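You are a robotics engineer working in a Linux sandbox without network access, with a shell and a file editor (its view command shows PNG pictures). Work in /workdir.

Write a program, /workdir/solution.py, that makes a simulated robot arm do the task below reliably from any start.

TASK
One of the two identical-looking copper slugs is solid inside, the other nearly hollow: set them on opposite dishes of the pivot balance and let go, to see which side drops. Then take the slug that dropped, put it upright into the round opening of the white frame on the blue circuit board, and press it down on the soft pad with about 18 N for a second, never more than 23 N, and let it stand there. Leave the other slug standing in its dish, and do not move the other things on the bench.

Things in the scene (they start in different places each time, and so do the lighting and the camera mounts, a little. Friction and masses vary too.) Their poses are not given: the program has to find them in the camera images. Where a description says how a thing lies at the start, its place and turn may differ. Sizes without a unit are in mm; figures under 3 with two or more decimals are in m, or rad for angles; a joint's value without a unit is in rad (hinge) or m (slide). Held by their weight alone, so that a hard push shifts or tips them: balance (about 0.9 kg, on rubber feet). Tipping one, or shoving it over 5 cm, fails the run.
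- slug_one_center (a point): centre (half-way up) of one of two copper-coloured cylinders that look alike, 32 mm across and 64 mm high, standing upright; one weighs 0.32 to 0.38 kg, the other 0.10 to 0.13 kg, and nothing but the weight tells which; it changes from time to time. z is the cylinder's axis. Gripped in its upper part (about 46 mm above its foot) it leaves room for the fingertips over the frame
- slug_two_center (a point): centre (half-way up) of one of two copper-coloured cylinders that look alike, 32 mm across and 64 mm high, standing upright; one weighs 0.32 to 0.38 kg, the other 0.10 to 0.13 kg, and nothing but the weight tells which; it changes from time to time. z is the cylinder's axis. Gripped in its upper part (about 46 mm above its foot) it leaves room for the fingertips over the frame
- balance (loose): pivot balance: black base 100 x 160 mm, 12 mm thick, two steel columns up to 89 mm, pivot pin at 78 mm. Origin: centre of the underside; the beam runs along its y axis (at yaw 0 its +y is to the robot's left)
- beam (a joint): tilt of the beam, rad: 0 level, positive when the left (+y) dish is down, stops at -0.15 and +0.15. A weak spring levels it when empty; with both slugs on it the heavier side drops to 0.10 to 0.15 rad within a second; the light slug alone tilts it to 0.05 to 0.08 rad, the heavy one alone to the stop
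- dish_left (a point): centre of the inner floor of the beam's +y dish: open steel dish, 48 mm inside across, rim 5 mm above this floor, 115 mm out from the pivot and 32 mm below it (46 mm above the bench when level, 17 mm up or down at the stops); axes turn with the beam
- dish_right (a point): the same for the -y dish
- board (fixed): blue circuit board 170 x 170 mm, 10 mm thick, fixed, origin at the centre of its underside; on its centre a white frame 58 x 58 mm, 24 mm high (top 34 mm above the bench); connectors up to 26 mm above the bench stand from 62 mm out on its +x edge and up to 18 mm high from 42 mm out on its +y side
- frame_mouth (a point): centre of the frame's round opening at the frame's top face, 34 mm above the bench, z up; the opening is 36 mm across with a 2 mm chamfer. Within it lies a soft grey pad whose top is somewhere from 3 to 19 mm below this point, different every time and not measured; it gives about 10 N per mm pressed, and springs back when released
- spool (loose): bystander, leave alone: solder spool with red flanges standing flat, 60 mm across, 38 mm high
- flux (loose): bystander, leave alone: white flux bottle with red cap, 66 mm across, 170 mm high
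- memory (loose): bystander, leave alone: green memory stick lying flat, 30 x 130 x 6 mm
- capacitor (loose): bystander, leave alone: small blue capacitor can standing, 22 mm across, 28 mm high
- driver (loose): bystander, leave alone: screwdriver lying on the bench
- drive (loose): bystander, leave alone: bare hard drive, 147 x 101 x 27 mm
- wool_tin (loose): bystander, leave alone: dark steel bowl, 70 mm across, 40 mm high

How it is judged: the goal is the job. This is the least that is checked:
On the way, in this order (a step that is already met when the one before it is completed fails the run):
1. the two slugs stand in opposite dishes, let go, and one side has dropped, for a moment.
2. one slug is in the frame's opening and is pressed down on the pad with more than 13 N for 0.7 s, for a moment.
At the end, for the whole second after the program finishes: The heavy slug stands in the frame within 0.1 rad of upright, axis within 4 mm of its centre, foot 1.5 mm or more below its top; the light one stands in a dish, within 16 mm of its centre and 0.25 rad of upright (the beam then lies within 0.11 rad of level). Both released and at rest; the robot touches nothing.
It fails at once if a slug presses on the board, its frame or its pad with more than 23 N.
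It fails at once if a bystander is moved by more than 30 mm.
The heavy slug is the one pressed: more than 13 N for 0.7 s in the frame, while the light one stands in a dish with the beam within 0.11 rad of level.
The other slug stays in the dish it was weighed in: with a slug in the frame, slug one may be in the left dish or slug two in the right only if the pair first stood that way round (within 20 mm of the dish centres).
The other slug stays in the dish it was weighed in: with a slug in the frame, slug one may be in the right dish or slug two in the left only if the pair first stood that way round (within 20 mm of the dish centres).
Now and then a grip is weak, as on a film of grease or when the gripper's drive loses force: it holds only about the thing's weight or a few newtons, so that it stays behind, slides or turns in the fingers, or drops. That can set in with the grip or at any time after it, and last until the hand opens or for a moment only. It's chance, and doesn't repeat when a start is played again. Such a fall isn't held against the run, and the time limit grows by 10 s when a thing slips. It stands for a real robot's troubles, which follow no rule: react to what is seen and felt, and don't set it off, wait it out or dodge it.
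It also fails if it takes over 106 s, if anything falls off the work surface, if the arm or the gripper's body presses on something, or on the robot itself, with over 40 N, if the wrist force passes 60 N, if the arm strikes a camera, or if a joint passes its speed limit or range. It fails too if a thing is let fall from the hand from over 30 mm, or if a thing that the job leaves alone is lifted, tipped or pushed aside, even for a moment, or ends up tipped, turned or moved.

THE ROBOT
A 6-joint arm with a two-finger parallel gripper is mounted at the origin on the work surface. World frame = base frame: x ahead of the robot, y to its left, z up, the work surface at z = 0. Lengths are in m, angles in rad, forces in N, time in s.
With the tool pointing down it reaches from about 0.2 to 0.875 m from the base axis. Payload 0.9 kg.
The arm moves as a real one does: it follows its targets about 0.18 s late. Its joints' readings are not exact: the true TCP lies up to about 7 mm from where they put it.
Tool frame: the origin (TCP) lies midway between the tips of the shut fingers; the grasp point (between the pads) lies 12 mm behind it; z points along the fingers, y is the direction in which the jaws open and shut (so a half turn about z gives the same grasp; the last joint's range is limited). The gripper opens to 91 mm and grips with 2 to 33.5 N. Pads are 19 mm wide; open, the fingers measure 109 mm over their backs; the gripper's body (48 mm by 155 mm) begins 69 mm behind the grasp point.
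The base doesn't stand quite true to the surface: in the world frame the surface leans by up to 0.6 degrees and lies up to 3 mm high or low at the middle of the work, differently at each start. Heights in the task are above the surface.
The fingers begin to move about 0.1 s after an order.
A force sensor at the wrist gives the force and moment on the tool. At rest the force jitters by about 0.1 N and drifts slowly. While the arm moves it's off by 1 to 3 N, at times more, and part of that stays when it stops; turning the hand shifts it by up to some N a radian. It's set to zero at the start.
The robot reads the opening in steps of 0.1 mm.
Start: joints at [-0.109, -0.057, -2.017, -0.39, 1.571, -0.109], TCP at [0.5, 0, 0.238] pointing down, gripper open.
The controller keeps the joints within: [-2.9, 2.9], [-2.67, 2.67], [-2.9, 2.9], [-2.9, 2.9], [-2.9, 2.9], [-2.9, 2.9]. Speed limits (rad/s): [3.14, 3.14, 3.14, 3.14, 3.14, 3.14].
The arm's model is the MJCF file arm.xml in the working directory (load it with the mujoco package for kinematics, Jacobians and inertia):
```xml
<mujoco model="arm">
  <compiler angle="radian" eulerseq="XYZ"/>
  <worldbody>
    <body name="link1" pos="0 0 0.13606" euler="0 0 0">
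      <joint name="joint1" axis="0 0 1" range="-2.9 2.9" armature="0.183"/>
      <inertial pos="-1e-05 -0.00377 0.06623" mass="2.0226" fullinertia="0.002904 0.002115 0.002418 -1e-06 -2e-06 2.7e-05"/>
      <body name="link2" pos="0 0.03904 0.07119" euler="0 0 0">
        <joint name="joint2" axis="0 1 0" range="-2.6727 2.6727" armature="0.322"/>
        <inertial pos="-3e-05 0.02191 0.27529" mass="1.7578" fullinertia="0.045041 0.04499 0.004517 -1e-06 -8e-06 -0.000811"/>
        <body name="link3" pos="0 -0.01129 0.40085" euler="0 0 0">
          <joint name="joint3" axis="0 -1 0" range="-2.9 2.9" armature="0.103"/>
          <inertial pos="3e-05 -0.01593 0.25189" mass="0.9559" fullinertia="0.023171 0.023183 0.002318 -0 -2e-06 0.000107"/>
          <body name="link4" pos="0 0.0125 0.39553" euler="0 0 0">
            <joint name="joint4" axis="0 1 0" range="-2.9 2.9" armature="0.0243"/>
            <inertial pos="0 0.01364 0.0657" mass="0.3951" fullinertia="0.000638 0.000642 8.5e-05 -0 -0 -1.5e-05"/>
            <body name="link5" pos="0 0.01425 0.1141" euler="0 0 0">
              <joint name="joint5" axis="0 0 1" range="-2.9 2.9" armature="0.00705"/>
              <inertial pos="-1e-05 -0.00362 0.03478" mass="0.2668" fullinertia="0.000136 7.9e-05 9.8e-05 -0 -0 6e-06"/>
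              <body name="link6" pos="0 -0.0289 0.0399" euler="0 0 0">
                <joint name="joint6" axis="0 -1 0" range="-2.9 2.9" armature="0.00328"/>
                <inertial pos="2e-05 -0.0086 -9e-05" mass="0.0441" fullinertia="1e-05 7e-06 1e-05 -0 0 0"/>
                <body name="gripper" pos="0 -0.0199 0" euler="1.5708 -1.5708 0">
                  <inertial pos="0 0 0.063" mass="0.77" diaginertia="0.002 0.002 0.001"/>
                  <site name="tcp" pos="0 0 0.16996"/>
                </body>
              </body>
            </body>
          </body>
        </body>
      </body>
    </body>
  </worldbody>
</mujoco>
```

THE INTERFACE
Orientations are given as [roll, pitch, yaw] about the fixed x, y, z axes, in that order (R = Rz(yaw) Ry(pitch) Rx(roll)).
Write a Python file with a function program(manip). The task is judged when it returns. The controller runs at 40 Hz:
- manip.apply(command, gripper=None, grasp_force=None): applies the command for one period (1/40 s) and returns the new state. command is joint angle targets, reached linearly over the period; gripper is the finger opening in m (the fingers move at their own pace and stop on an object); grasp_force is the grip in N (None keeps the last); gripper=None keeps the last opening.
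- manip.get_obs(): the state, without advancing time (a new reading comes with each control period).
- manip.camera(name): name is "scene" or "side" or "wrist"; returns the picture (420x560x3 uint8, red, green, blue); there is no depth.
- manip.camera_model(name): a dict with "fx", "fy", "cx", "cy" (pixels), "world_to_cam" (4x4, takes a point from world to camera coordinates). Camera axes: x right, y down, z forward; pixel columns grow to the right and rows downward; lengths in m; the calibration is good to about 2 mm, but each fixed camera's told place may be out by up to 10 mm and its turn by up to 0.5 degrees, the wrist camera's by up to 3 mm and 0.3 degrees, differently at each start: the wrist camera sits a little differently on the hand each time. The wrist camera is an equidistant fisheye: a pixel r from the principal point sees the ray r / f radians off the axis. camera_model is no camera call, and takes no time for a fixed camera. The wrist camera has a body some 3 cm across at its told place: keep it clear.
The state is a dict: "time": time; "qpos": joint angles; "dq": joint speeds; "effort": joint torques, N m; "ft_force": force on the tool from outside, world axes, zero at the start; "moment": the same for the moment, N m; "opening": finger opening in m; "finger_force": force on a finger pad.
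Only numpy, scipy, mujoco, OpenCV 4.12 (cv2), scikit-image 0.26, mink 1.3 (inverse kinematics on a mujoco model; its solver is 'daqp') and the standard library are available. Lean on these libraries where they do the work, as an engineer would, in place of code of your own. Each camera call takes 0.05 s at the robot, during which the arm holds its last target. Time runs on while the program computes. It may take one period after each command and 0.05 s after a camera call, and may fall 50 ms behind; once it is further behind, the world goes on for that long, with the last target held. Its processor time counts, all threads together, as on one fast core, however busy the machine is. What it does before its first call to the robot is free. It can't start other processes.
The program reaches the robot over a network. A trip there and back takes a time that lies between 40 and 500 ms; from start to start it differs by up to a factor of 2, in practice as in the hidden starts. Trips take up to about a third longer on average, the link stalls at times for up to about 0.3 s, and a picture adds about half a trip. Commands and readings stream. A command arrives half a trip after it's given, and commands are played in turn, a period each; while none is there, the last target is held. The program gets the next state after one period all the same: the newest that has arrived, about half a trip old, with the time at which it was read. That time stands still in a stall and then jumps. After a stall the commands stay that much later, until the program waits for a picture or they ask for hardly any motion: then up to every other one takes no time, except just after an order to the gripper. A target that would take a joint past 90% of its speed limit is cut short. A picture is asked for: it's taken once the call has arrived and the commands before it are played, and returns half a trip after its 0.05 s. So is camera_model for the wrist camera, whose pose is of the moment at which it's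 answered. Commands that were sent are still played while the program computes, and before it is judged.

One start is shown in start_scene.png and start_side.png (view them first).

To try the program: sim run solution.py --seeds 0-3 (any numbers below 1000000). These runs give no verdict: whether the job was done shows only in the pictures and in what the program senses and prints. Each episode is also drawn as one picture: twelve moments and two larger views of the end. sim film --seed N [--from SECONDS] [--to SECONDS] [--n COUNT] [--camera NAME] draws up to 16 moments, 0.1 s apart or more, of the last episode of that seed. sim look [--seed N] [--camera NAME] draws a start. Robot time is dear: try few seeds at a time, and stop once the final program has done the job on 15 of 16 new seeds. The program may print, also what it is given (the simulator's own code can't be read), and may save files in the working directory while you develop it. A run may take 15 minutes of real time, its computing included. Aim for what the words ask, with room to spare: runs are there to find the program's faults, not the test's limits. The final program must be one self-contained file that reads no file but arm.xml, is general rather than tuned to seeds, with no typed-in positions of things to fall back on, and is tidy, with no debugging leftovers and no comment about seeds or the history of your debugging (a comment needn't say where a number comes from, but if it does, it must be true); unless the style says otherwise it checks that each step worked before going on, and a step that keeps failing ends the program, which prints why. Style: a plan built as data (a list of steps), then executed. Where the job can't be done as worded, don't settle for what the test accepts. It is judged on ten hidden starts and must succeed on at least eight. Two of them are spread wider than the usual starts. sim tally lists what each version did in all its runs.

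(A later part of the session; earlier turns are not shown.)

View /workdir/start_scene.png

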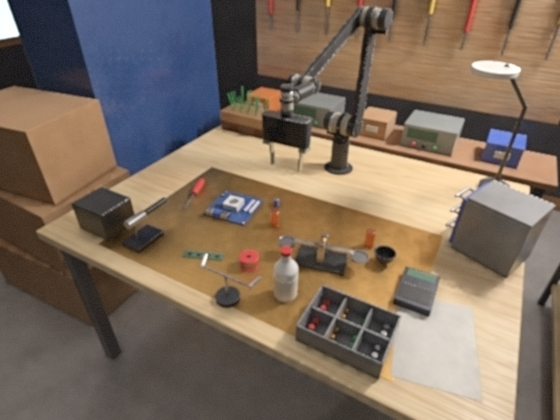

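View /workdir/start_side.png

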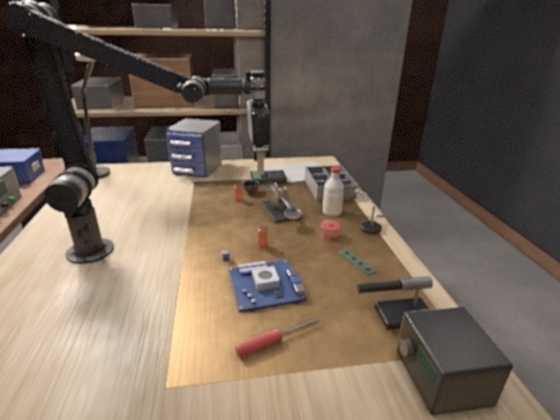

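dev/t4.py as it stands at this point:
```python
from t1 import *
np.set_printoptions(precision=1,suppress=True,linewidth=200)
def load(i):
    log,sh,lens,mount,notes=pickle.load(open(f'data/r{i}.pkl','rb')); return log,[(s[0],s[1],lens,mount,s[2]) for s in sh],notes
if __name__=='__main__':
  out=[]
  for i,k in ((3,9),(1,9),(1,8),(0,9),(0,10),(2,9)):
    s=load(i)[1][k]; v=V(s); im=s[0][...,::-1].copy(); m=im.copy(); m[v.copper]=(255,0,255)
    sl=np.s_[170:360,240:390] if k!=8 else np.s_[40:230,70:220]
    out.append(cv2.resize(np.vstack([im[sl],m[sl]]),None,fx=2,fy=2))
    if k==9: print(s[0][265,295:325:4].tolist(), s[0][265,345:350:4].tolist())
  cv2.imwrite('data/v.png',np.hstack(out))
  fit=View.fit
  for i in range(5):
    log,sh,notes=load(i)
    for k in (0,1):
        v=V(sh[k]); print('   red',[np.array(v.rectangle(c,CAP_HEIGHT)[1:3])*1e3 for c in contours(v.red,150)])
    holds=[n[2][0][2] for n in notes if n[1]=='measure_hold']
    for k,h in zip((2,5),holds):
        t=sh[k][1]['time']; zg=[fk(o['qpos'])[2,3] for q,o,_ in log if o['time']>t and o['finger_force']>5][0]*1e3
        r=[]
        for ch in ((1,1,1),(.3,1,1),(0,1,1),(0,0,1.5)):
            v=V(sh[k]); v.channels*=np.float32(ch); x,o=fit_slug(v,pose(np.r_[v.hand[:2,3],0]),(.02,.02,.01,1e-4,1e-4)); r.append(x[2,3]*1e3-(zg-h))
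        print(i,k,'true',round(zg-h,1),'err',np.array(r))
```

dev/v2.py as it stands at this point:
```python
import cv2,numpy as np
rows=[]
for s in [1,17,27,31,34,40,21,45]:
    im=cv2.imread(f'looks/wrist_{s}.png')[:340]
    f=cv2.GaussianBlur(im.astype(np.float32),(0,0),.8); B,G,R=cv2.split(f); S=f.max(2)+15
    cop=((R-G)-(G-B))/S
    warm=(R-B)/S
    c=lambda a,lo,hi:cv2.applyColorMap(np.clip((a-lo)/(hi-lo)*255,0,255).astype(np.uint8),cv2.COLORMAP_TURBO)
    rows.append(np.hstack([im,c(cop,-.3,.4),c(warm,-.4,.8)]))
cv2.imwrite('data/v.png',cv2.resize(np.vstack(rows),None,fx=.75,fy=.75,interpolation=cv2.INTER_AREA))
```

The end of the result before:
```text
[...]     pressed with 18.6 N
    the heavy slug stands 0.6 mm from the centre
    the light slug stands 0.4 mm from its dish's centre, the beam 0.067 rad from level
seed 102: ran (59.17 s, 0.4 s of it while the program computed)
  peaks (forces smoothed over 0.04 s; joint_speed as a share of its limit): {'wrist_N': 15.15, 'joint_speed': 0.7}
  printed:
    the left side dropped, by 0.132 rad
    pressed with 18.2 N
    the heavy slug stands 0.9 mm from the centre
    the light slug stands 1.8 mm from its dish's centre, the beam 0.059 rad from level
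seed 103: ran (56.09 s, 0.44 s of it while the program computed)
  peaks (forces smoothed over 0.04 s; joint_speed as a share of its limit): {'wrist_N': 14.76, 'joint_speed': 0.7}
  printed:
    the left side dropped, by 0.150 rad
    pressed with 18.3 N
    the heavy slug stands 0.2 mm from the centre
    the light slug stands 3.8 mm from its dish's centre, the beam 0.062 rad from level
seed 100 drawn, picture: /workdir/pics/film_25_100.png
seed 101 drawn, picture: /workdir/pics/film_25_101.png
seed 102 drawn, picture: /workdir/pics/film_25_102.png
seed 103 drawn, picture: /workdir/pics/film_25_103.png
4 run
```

```bash
cd /workdir; sim run solution.py --seeds 104-109 | grep -v "done:\|drawn"
```

```text
seed 104: ran (51.54 s, 0.5 s of it while the program computed)
  peaks (forces smoothed over 0.04 s; joint_speed as a share of its limit): {'wrist_N': 14.92, 'joint_speed': 0.71}
  printed:
    the right side dropped, by 0.140 rad
    pressed with 18.3 N
    the heavy slug stands 1.6 mm from the centre
    the light slug stands 0.8 mm from its dish's centre, the beam 0.061 rad from level
seed 105: ran (58.87 s, 0.38 s of it while the program computed)
  peaks (forces smoothed over 0.04 s; joint_speed as a share of its limit): {'wrist_N': 15.21, 'joint_speed': 0.71}
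  printed:
    the left side dropped, by 0.124 rad
    pressed with 18.3 N
    the heavy slug stands 0.8 mm from the centre
    the light slug stands 1.8 mm from its dish's centre, the beam 0.065 rad from level
seed 106: ran (55.74 s, 0.7 s of it while the program computed)
  peaks (forces smoothed over 0.04 s; joint_speed as a share of its limit): {'wrist_N': 14.78, 'joint_speed': 0.71}
  printed:
    the left side dropped, by 0.137 rad
    pressed with 18.3 N
    the heavy slug stands 0.4 mm from the centre
    the light slug stands 1.9 mm from its dish's centre, the beam 0.075 rad from level
seed 107: ran (56.32 s, 0.54 s of it while the program computed)
  peaks (forces smoothed over 0.04 s; joint_speed as a share of its limit): {'wrist_N': 15.74, 'joint_speed': 0.7}
  printed:
    the left side dropped, by 0.127 rad
    pressed with 18.3 N
    the heavy slug stands 1.6 mm from the centre
    the light slug stands 2.0 mm from its dish's centre, the beam 0.065 rad from level
seed 108: ran (64.32 s, 0.8 s of it while the program computed)
  peaks (forces smoothed over 0.04 s; joint_speed as a share of its limit): {'wrist_N': 14.77, 'joint_speed': 0.7}
  printed:
    the slug has shifted in the fingers
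    the slug has shifted in the fingers
     24.6 s  failed to pick up the second slug: the grip went weak
    the left side dropped, by 0.148 rad
    pressed with 18.2 N
    the heavy slug stands 0.6 mm from the centre
    the light slug stands 0.5 mm from its dish's centre, the beam 0.063 rad from level
seed 109: ran (53.68 s, 0.42 s of it while the program computed)
  peaks (forces smoothed over 0.04 s; joint_speed as a share of its limit): {'wrist_N': 15.23, 'joint_speed': 0.69}
  printed:
    the left side dropped, by 0.128 rad
    pressed with 18.2 N
    the heavy slug stands 2.1 mm from the centre
    the light slug stands 0.8 mm from its dish's centre, the beam 0.069 rad from level
6 run
```

```bash
cd /workdir; sim run solution.py --seeds 110-115 | grep -v "done:\|drawn"
```

```text
seed 110: ran (57.27 s, 0.38 s of it while the program computed)
  peaks (forces smoothed over 0.04 s; joint_speed as a share of its limit): {'wrist_N': 14.7, 'joint_speed': 0.7}
  printed:
     19.3 s  failed to pick up the second slug: the grip went weak
    the right side dropped, by 0.146 rad
    pressed with 18.2 N
    the heavy slug stands 2.6 mm from the centre
    the light slug stands 0.1 mm from its dish's centre, the beam 0.071 rad from level
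seed 111: ran (63.68 s, 0.37 s of it while the program computed)
  peaks (forces smoothed over 0.04 s; joint_speed as a share of its limit): {'wrist_N': 15.33, 'joint_speed': 0.71}
  printed:
     21.1 s  failed to pick up the second slug: the grip went weak
     25.9 s  failed to pick up the second slug: the grip went weak
    the left side dropped, by 0.150 rad
    pressed with 18.6 N
    the heavy slug stands 2.8 mm from the centre
    the light slug stands 2.1 mm from its dish's centre, the beam 0.062 rad from level
seed 112: ran (55.26 s, 0.36 s of it while the program computed)
  peaks (forces smoothed over 0.04 s; joint_speed as a share of its limit): {'wrist_N': 14.04, 'joint_speed': 0.69}
  printed:
    the left side dropped, by 0.144 rad
    pressed with 18.4 N
    the heavy slug stands 0.7 mm from the centre
    the light slug stands 1.1 mm from its dish's centre, the beam 0.073 rad from level
seed 113: ran (54.01 s, 0.39 s of it while the program computed)
  peaks (forces smoothed over 0.04 s; joint_speed as a share of its limit): {'wrist_N': 15.67, 'joint_speed': 0.7}
  printed:
    the left side dropped, by 0.137 rad
    pressed with 18.4 N
    the heavy slug stands 0.6 mm from the centre
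    the light slug stands 1.3 mm from its dish's centre, the beam 0.059 rad from level
seed 114: ran (55.42 s, 0.4 s of it while the program computed)
  peaks (forces smoothed over 0.04 s; joint_speed as a share of its limit): {'wrist_N': 14.28, 'joint_speed': 0.69}
  printed:
      9.0 s  failed to pick up the first slug: the grip went weak
    the right side dropped, by 0.157 rad
    pressed with 18.3 N
    the heavy slug stands 0.0 mm from the centre
    the light slug stands 0.5 mm from its dish's centre, the beam 0.058 rad from level
seed 115: ran (52.11 s, 0.39 s of it while the program computed)
  peaks (forces smoothed over 0.04 s; joint_speed as a share of its limit): {'wrist_N': 14.79, 'joint_speed': 0.7}
  printed:
    the right side dropped, by 0.149 rad
    pressed with 18.2 N
    the heavy slug stands 2.7 mm from the centre
    the light slug stands 1.2 mm from its dish's centre, the beam 0.057 rad from level
6 run
```

```bash
cd /workdir; python - <<'EOF'
import cv2,numpy as np,glob
ends=[];diffs=[]
for s in range(100,116):
    im=cv2.imread(glob.glob(f'pics/film_*_{s}.png')[0])
    e=im[675:,600:][120:420,180:560].copy(); cv2.putText(e,str(s),(4,20),0,.7,(255,255,255),2); ends.append(cv2.resize(e,None,fx=1.25,fy=1.25,interpolation=cv2.INTER_CUBIC))
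    a,b=im[:225,:300].astype(np.float32),im[450:675,900:].astype(np.float32)
    d=np.abs(cv2.GaussianBlur(a-b,(0,0),.7)).max(2); v=b.copy(); v[d>22]=(255,0,255)
    diffs.append(cv2.resize(v[60:210,30:270].astype(np.uint8),None,fx=2,fy=2))
g=lambda L:np.vstack([np.hstack(L[i:i+4]) for i in range(0,16,4)])
cv2.imwrite('data/v.png',g(ends)); cv2.imwrite('data/v1.png',g(diffs))
EOF
sim tally solution.py | tail -30
```

View /workdir/data/v.png

View /workdir/data/v1.png

```text
version 1, dev/probe.py: 1 runs, on seeds 0; peak wrist force 1 N, highest fall 0 mm, largest shift of a thing to be left alone 0 mm
version 2, dev/probe2.py: 3 runs, on seeds 0,17,40; peak wrist force 10 N, highest fall 1 mm, largest shift of a thing to be left alone 2 mm
version 3, dev/run.py: 1 runs, on seeds 1; peak wrist force 14 N, highest fall 2 mm, largest shift of a thing to be left alone 503 mm
version 4, dev/run.py: 4 runs, on seeds 2-5; peak wrist force 14 N, highest fall 2 mm, largest shift of a thing to be left alone 498 mm
version 5, dev/run.py: 1 runs, on seeds 4; peak wrist force 14 N, highest fall 55 mm, largest shift of a thing to be left alone 494 mm
version 6, dev/run.py: 1 runs, on seeds 4; peak wrist force 5 N, highest fall 46 mm, largest shift of a thing to be left alone 305 mm
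version 7, dev/run.py: 6 runs, on seeds 6-11; peak wrist force 16 N, highest fall 1 mm, largest shift of a thing to be left alone 418 mm
version 8, dev/run.py: 1 runs, on seeds 7; peak wrist force 15 N, highest fall 73 mm, largest shift of a thing to be left alone 419 mm
version 9, dev/run.py: 2 runs, on seeds 9-10; peak wrist force 15 N, highest fall 1 mm, largest shift of a thing to be left alone 501 mm
version 10, dev/run.py: 1 runs, on seeds 3; peak wrist force 15 N, highest fall 2 mm, largest shift of a thing to be left alone 420 mm
version 11, solution.py as it stands: 16 runs, on seeds 100-115; peak wrist force 16 N, highest fall 1 mm, largest shift of a thing to be left alone 616 mm
```

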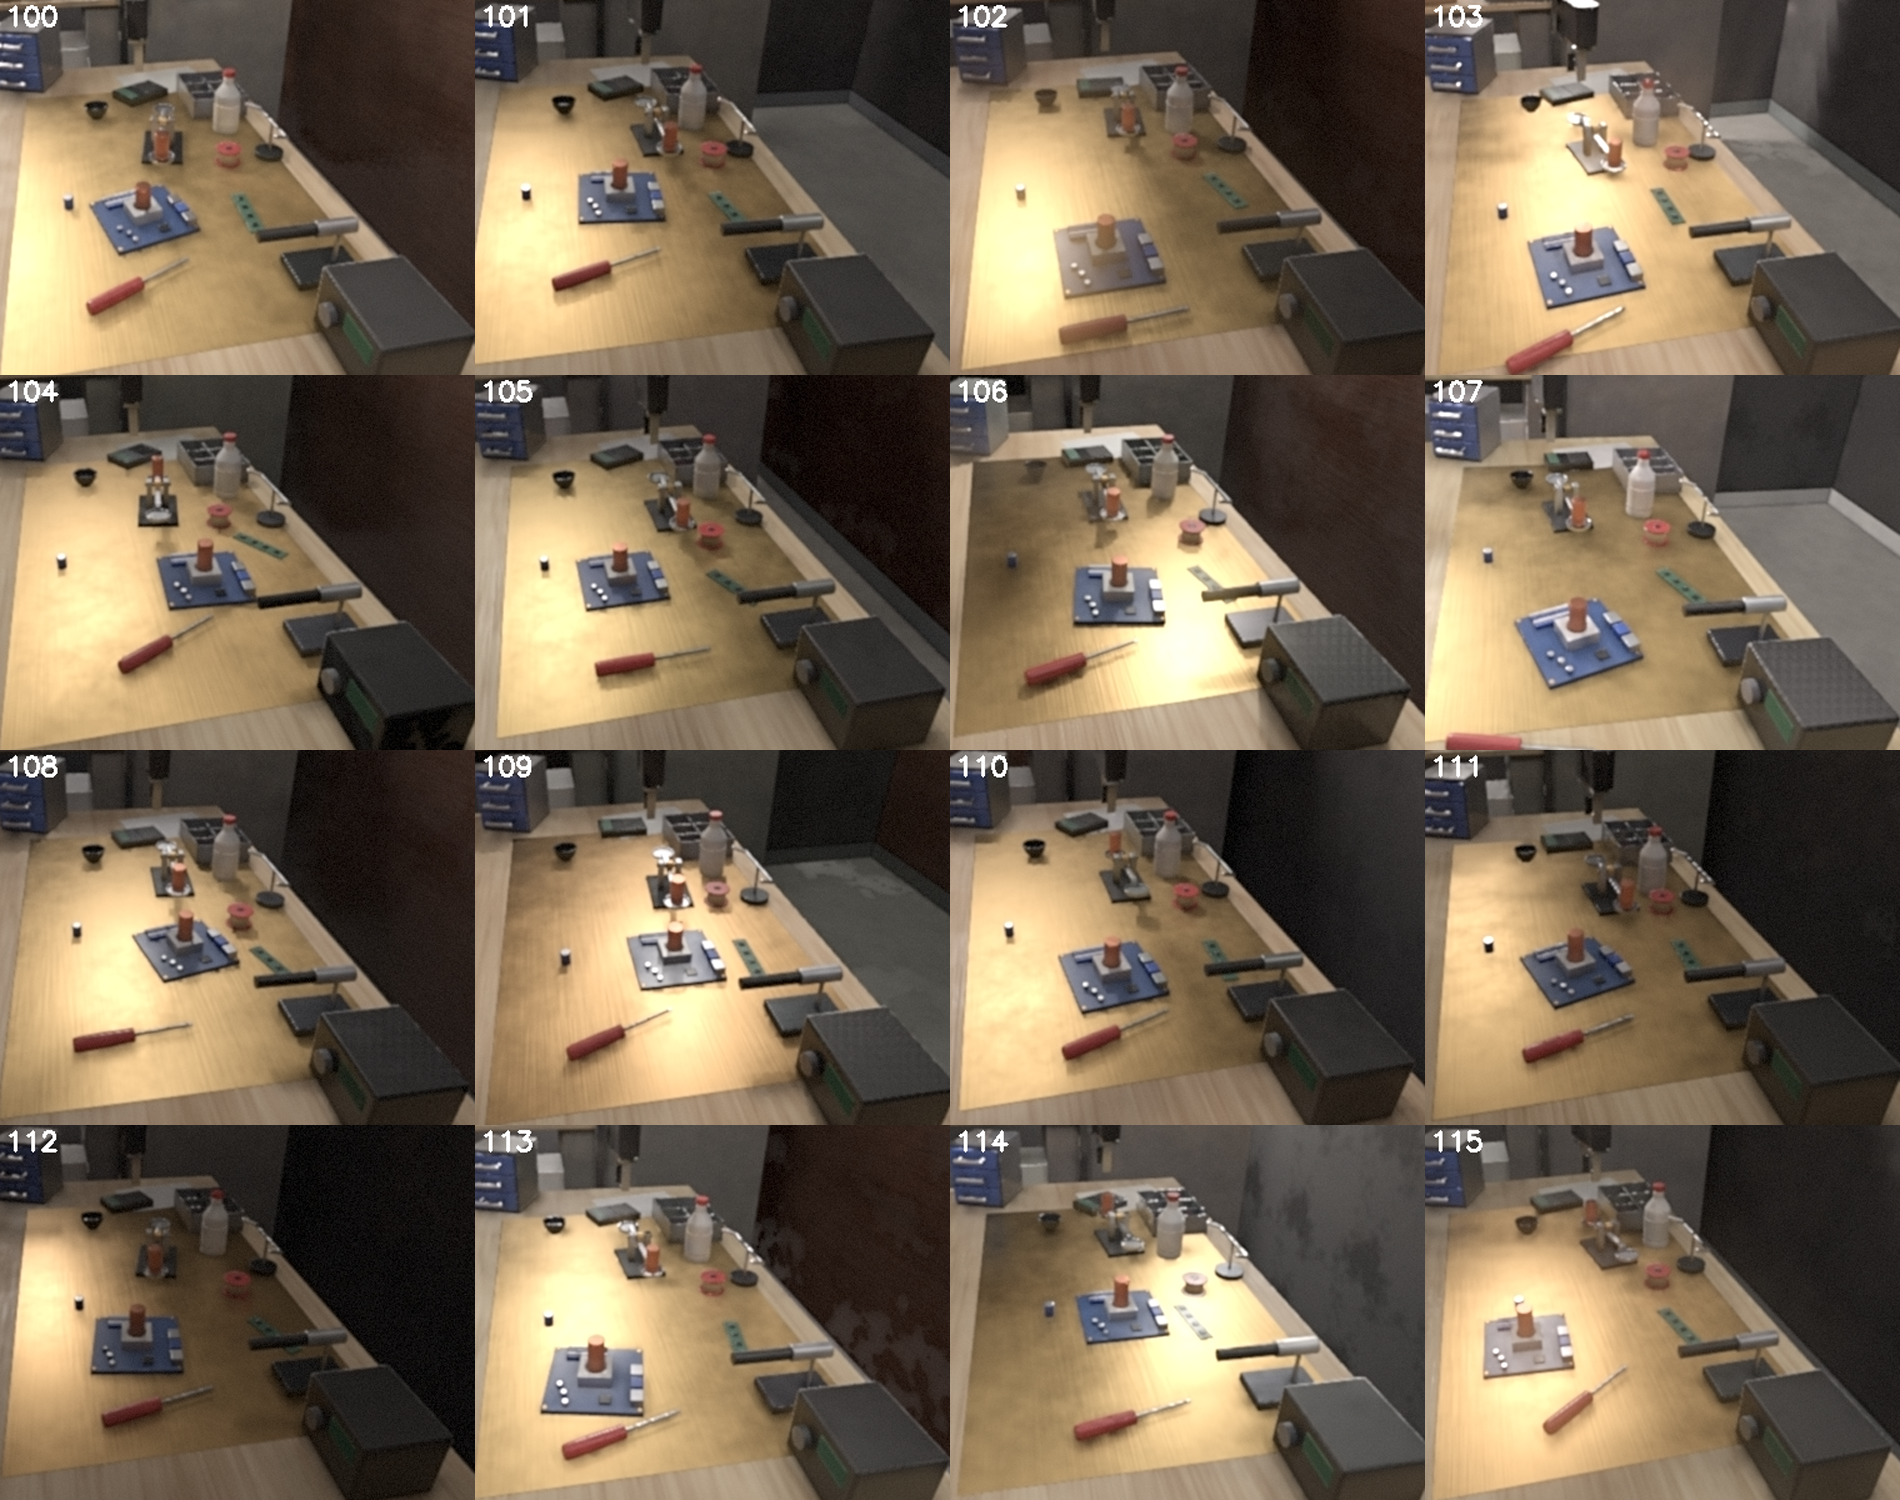

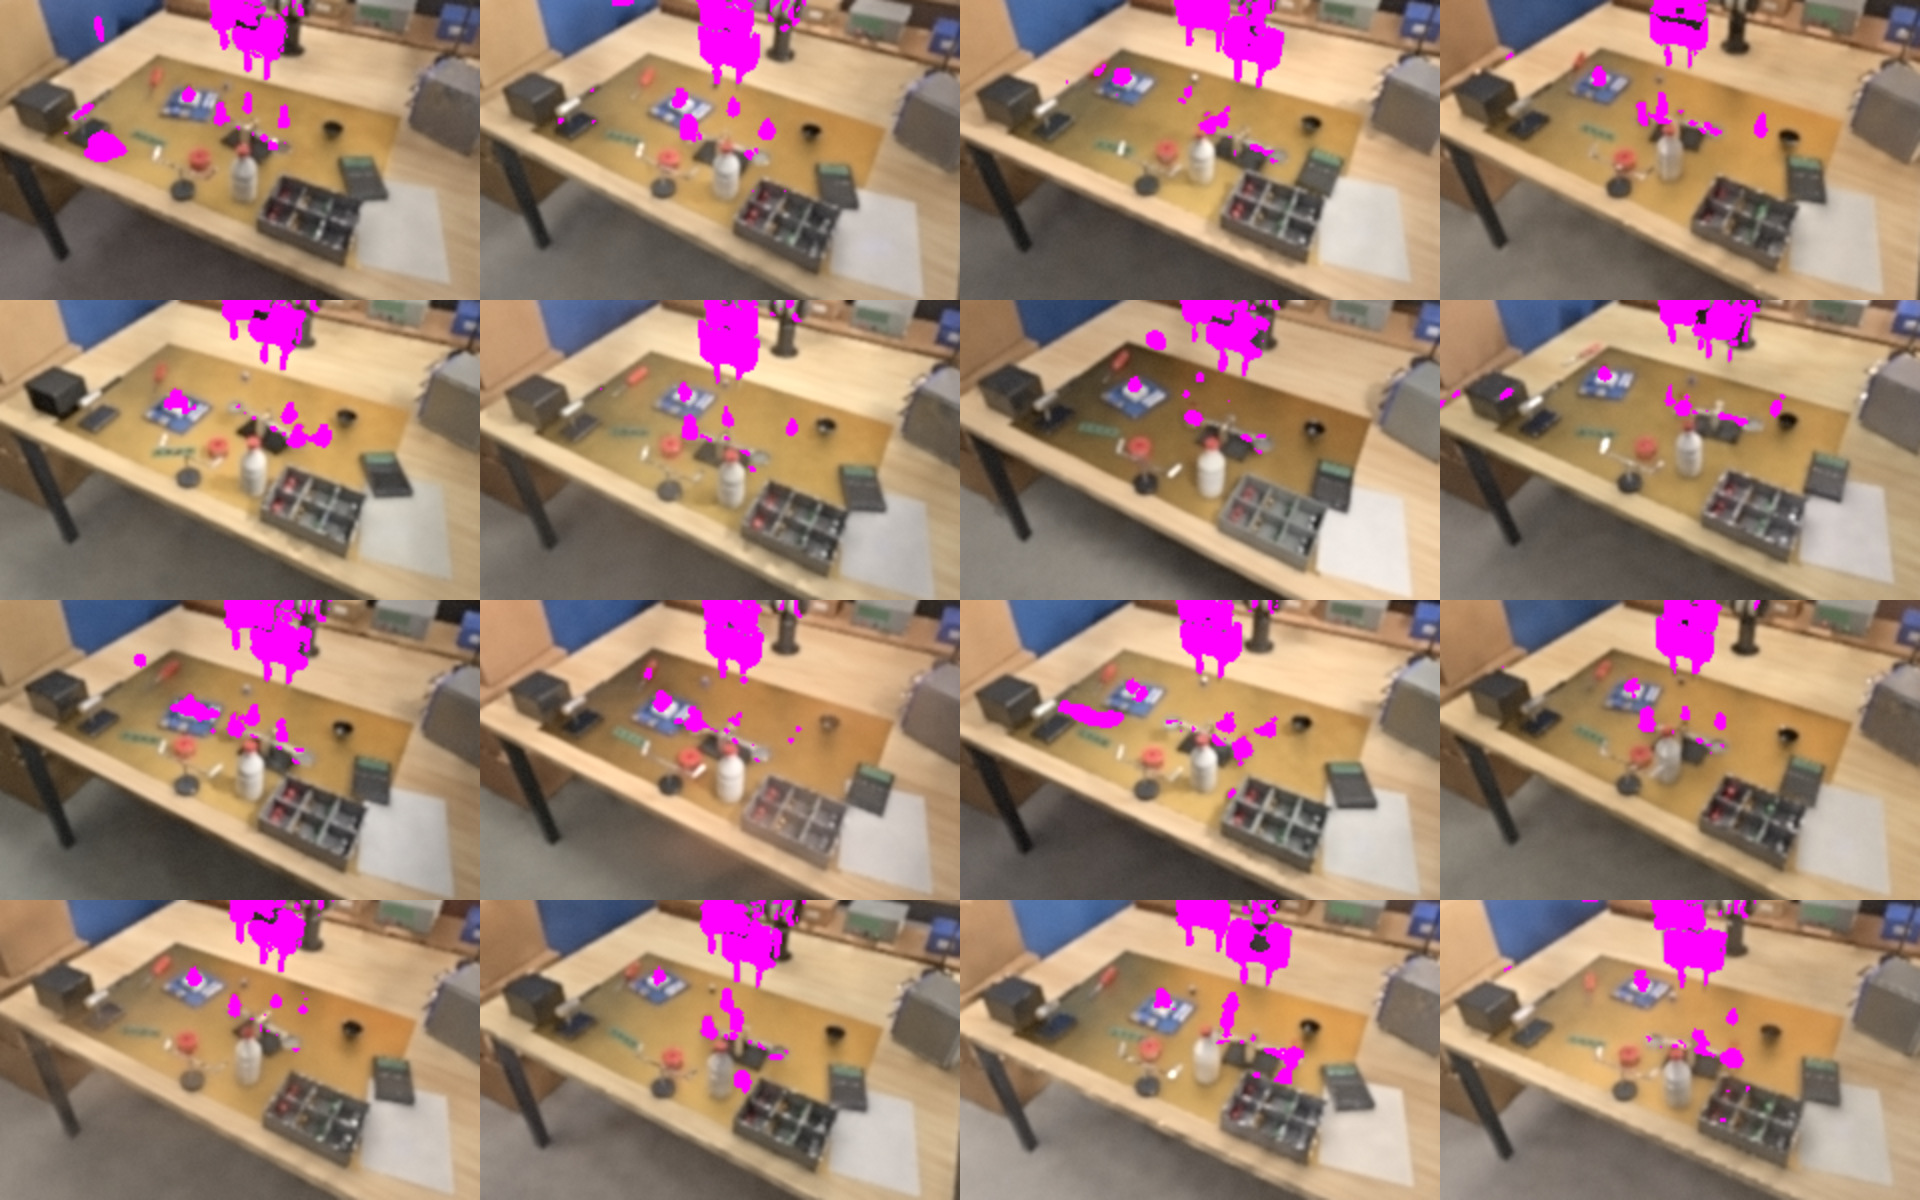

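```bash
cd /workdir; python - <<'EOF'
import sys; sys.path.insert(0,'dev')
from t4 import *
for i,ver in ((0,'v3: 503'),(5,'v5: 494'),(14,'v9: 501'),(16,'v10: 420')):
    n=load(i)[2]; s=[x[2][0] for x in n if x[1]=='see_on_bench']; m=[x[2] for x in n if x[1]=='align']; b=[x[2][0] for x in n if x[1]=='read_balance'][0]
    m=m[0] if m else np.array([582,-348,34.])
    print(ver,'slug start->frame',[int(np.linalg.norm(p-m)) for p in s],'->left dish',[int(np.linalg.norm(p-b-(0,115,46))) for p in s])
EOF
for s in 100 106 109 110 113; do sim film --seed $s --from 0 --to 200 --n 2 --camera side; done; for s in 102 103 107; do p=$(sim look --seed $s --camera scene | awk '{print $2}'); mv $p looks/scene_$s.png; done
python - <<'EOF'
import cv2,numpy as np,glob
L=[cv2.imread(sorted(glob.glob(f'pics/part_*_{s}.png'))[-1]) for s in (100,106,109,110,113)]
print([l.shape for l in L])
L=[l[:,:min(l.shape[1],1200)] for l in L]
a=np.vstack(L); b=np.vstack([cv2.imread(f'looks/scene_{s}.png') for s in (102,103,107)])
H=max(a.shape[0],b.shape[0]); pad=lambda x:np.pad(x,((0,H-x.shape[0]),(0,0),(0,0)))
cv2.imwrite('data/v.png',np.hstack([pad(a),pad(b)]))
EOF
```

View /workdir/data/v.png

```text
v3: 503 slug start->frame [502, 443] ->left dish [288, 332]
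v5: 494 slug start->frame [493, 368, 619] ->left dish [233, 304, 40]
v9: 501 slug start->frame [499, 408] ->left dish [111, 174]
v10: 420 slug start->frame [281, 166, 281] ->left dish [305, 419, 306]
picture: /workdir/pics/part_3_100.png
picture: /workdir/pics/part_4_106.png
picture: /workdir/pics/part_5_109.png
picture: /workdir/pics/part_6_110.png
picture: /workdir/pics/part_7_113.png
[(450, 1200, 3), (450, 1200, 3), (450, 1200, 3), (450, 1200, 3), (450, 1200, 3)]
```

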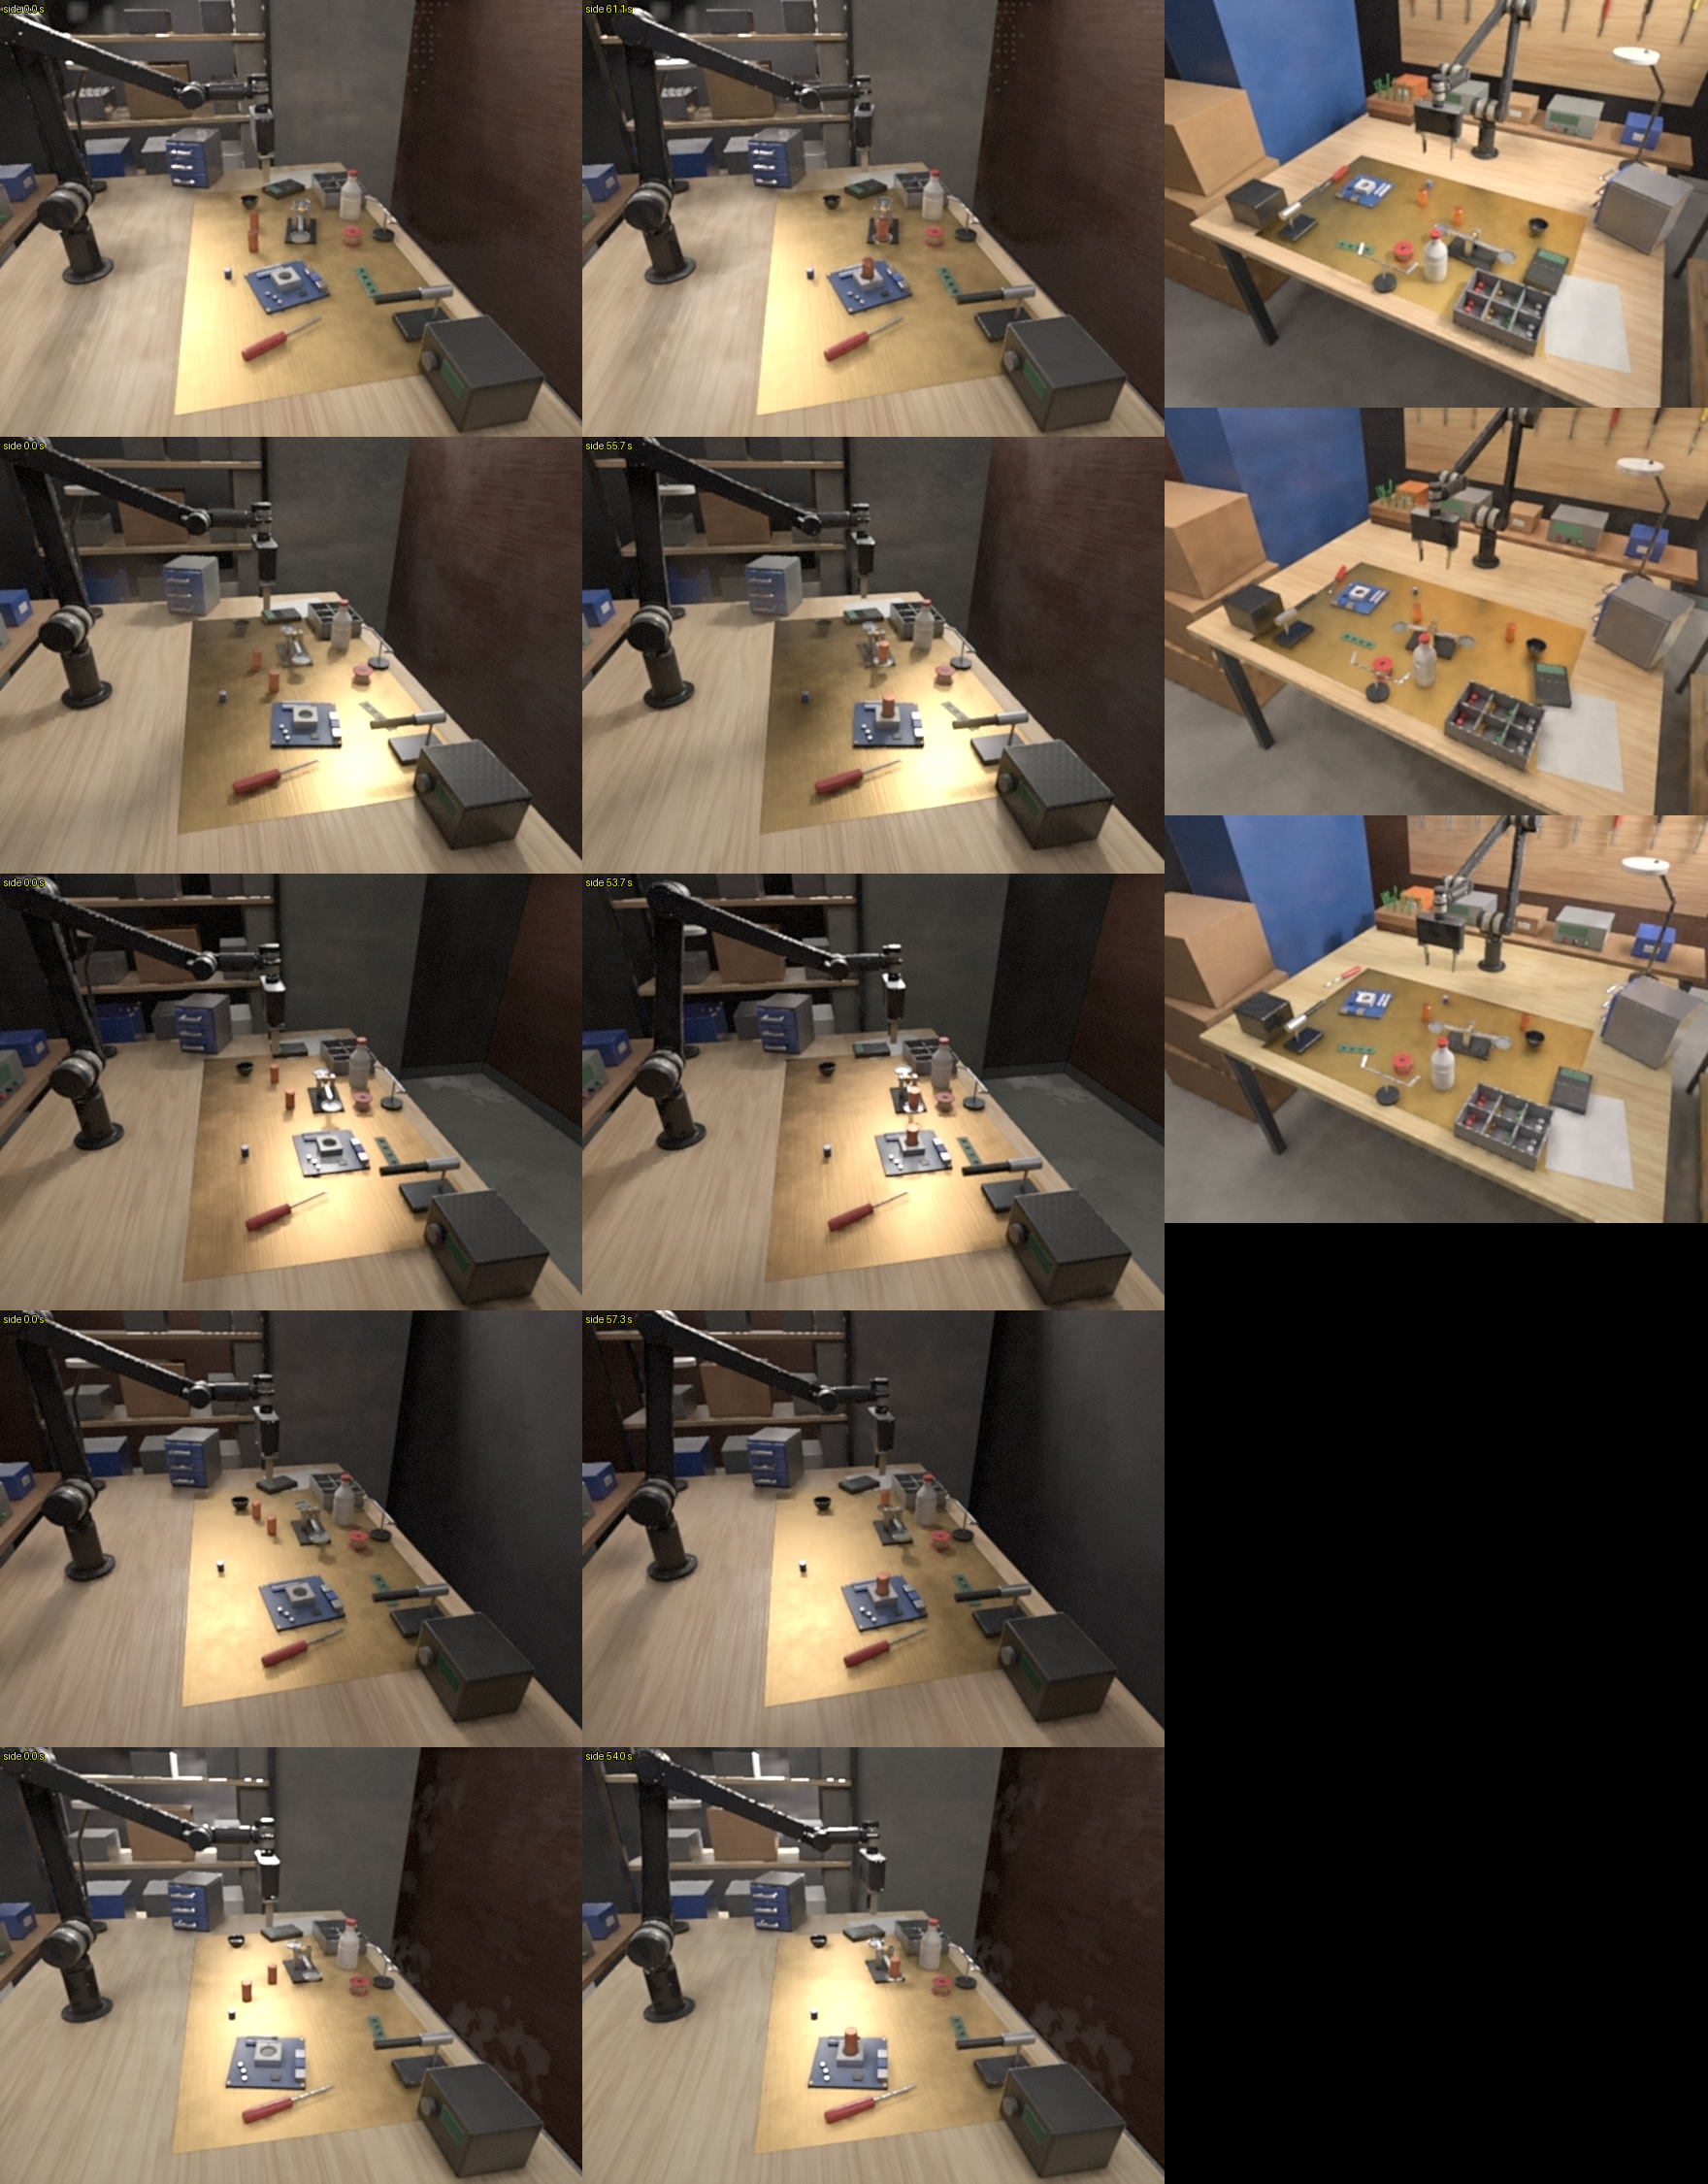

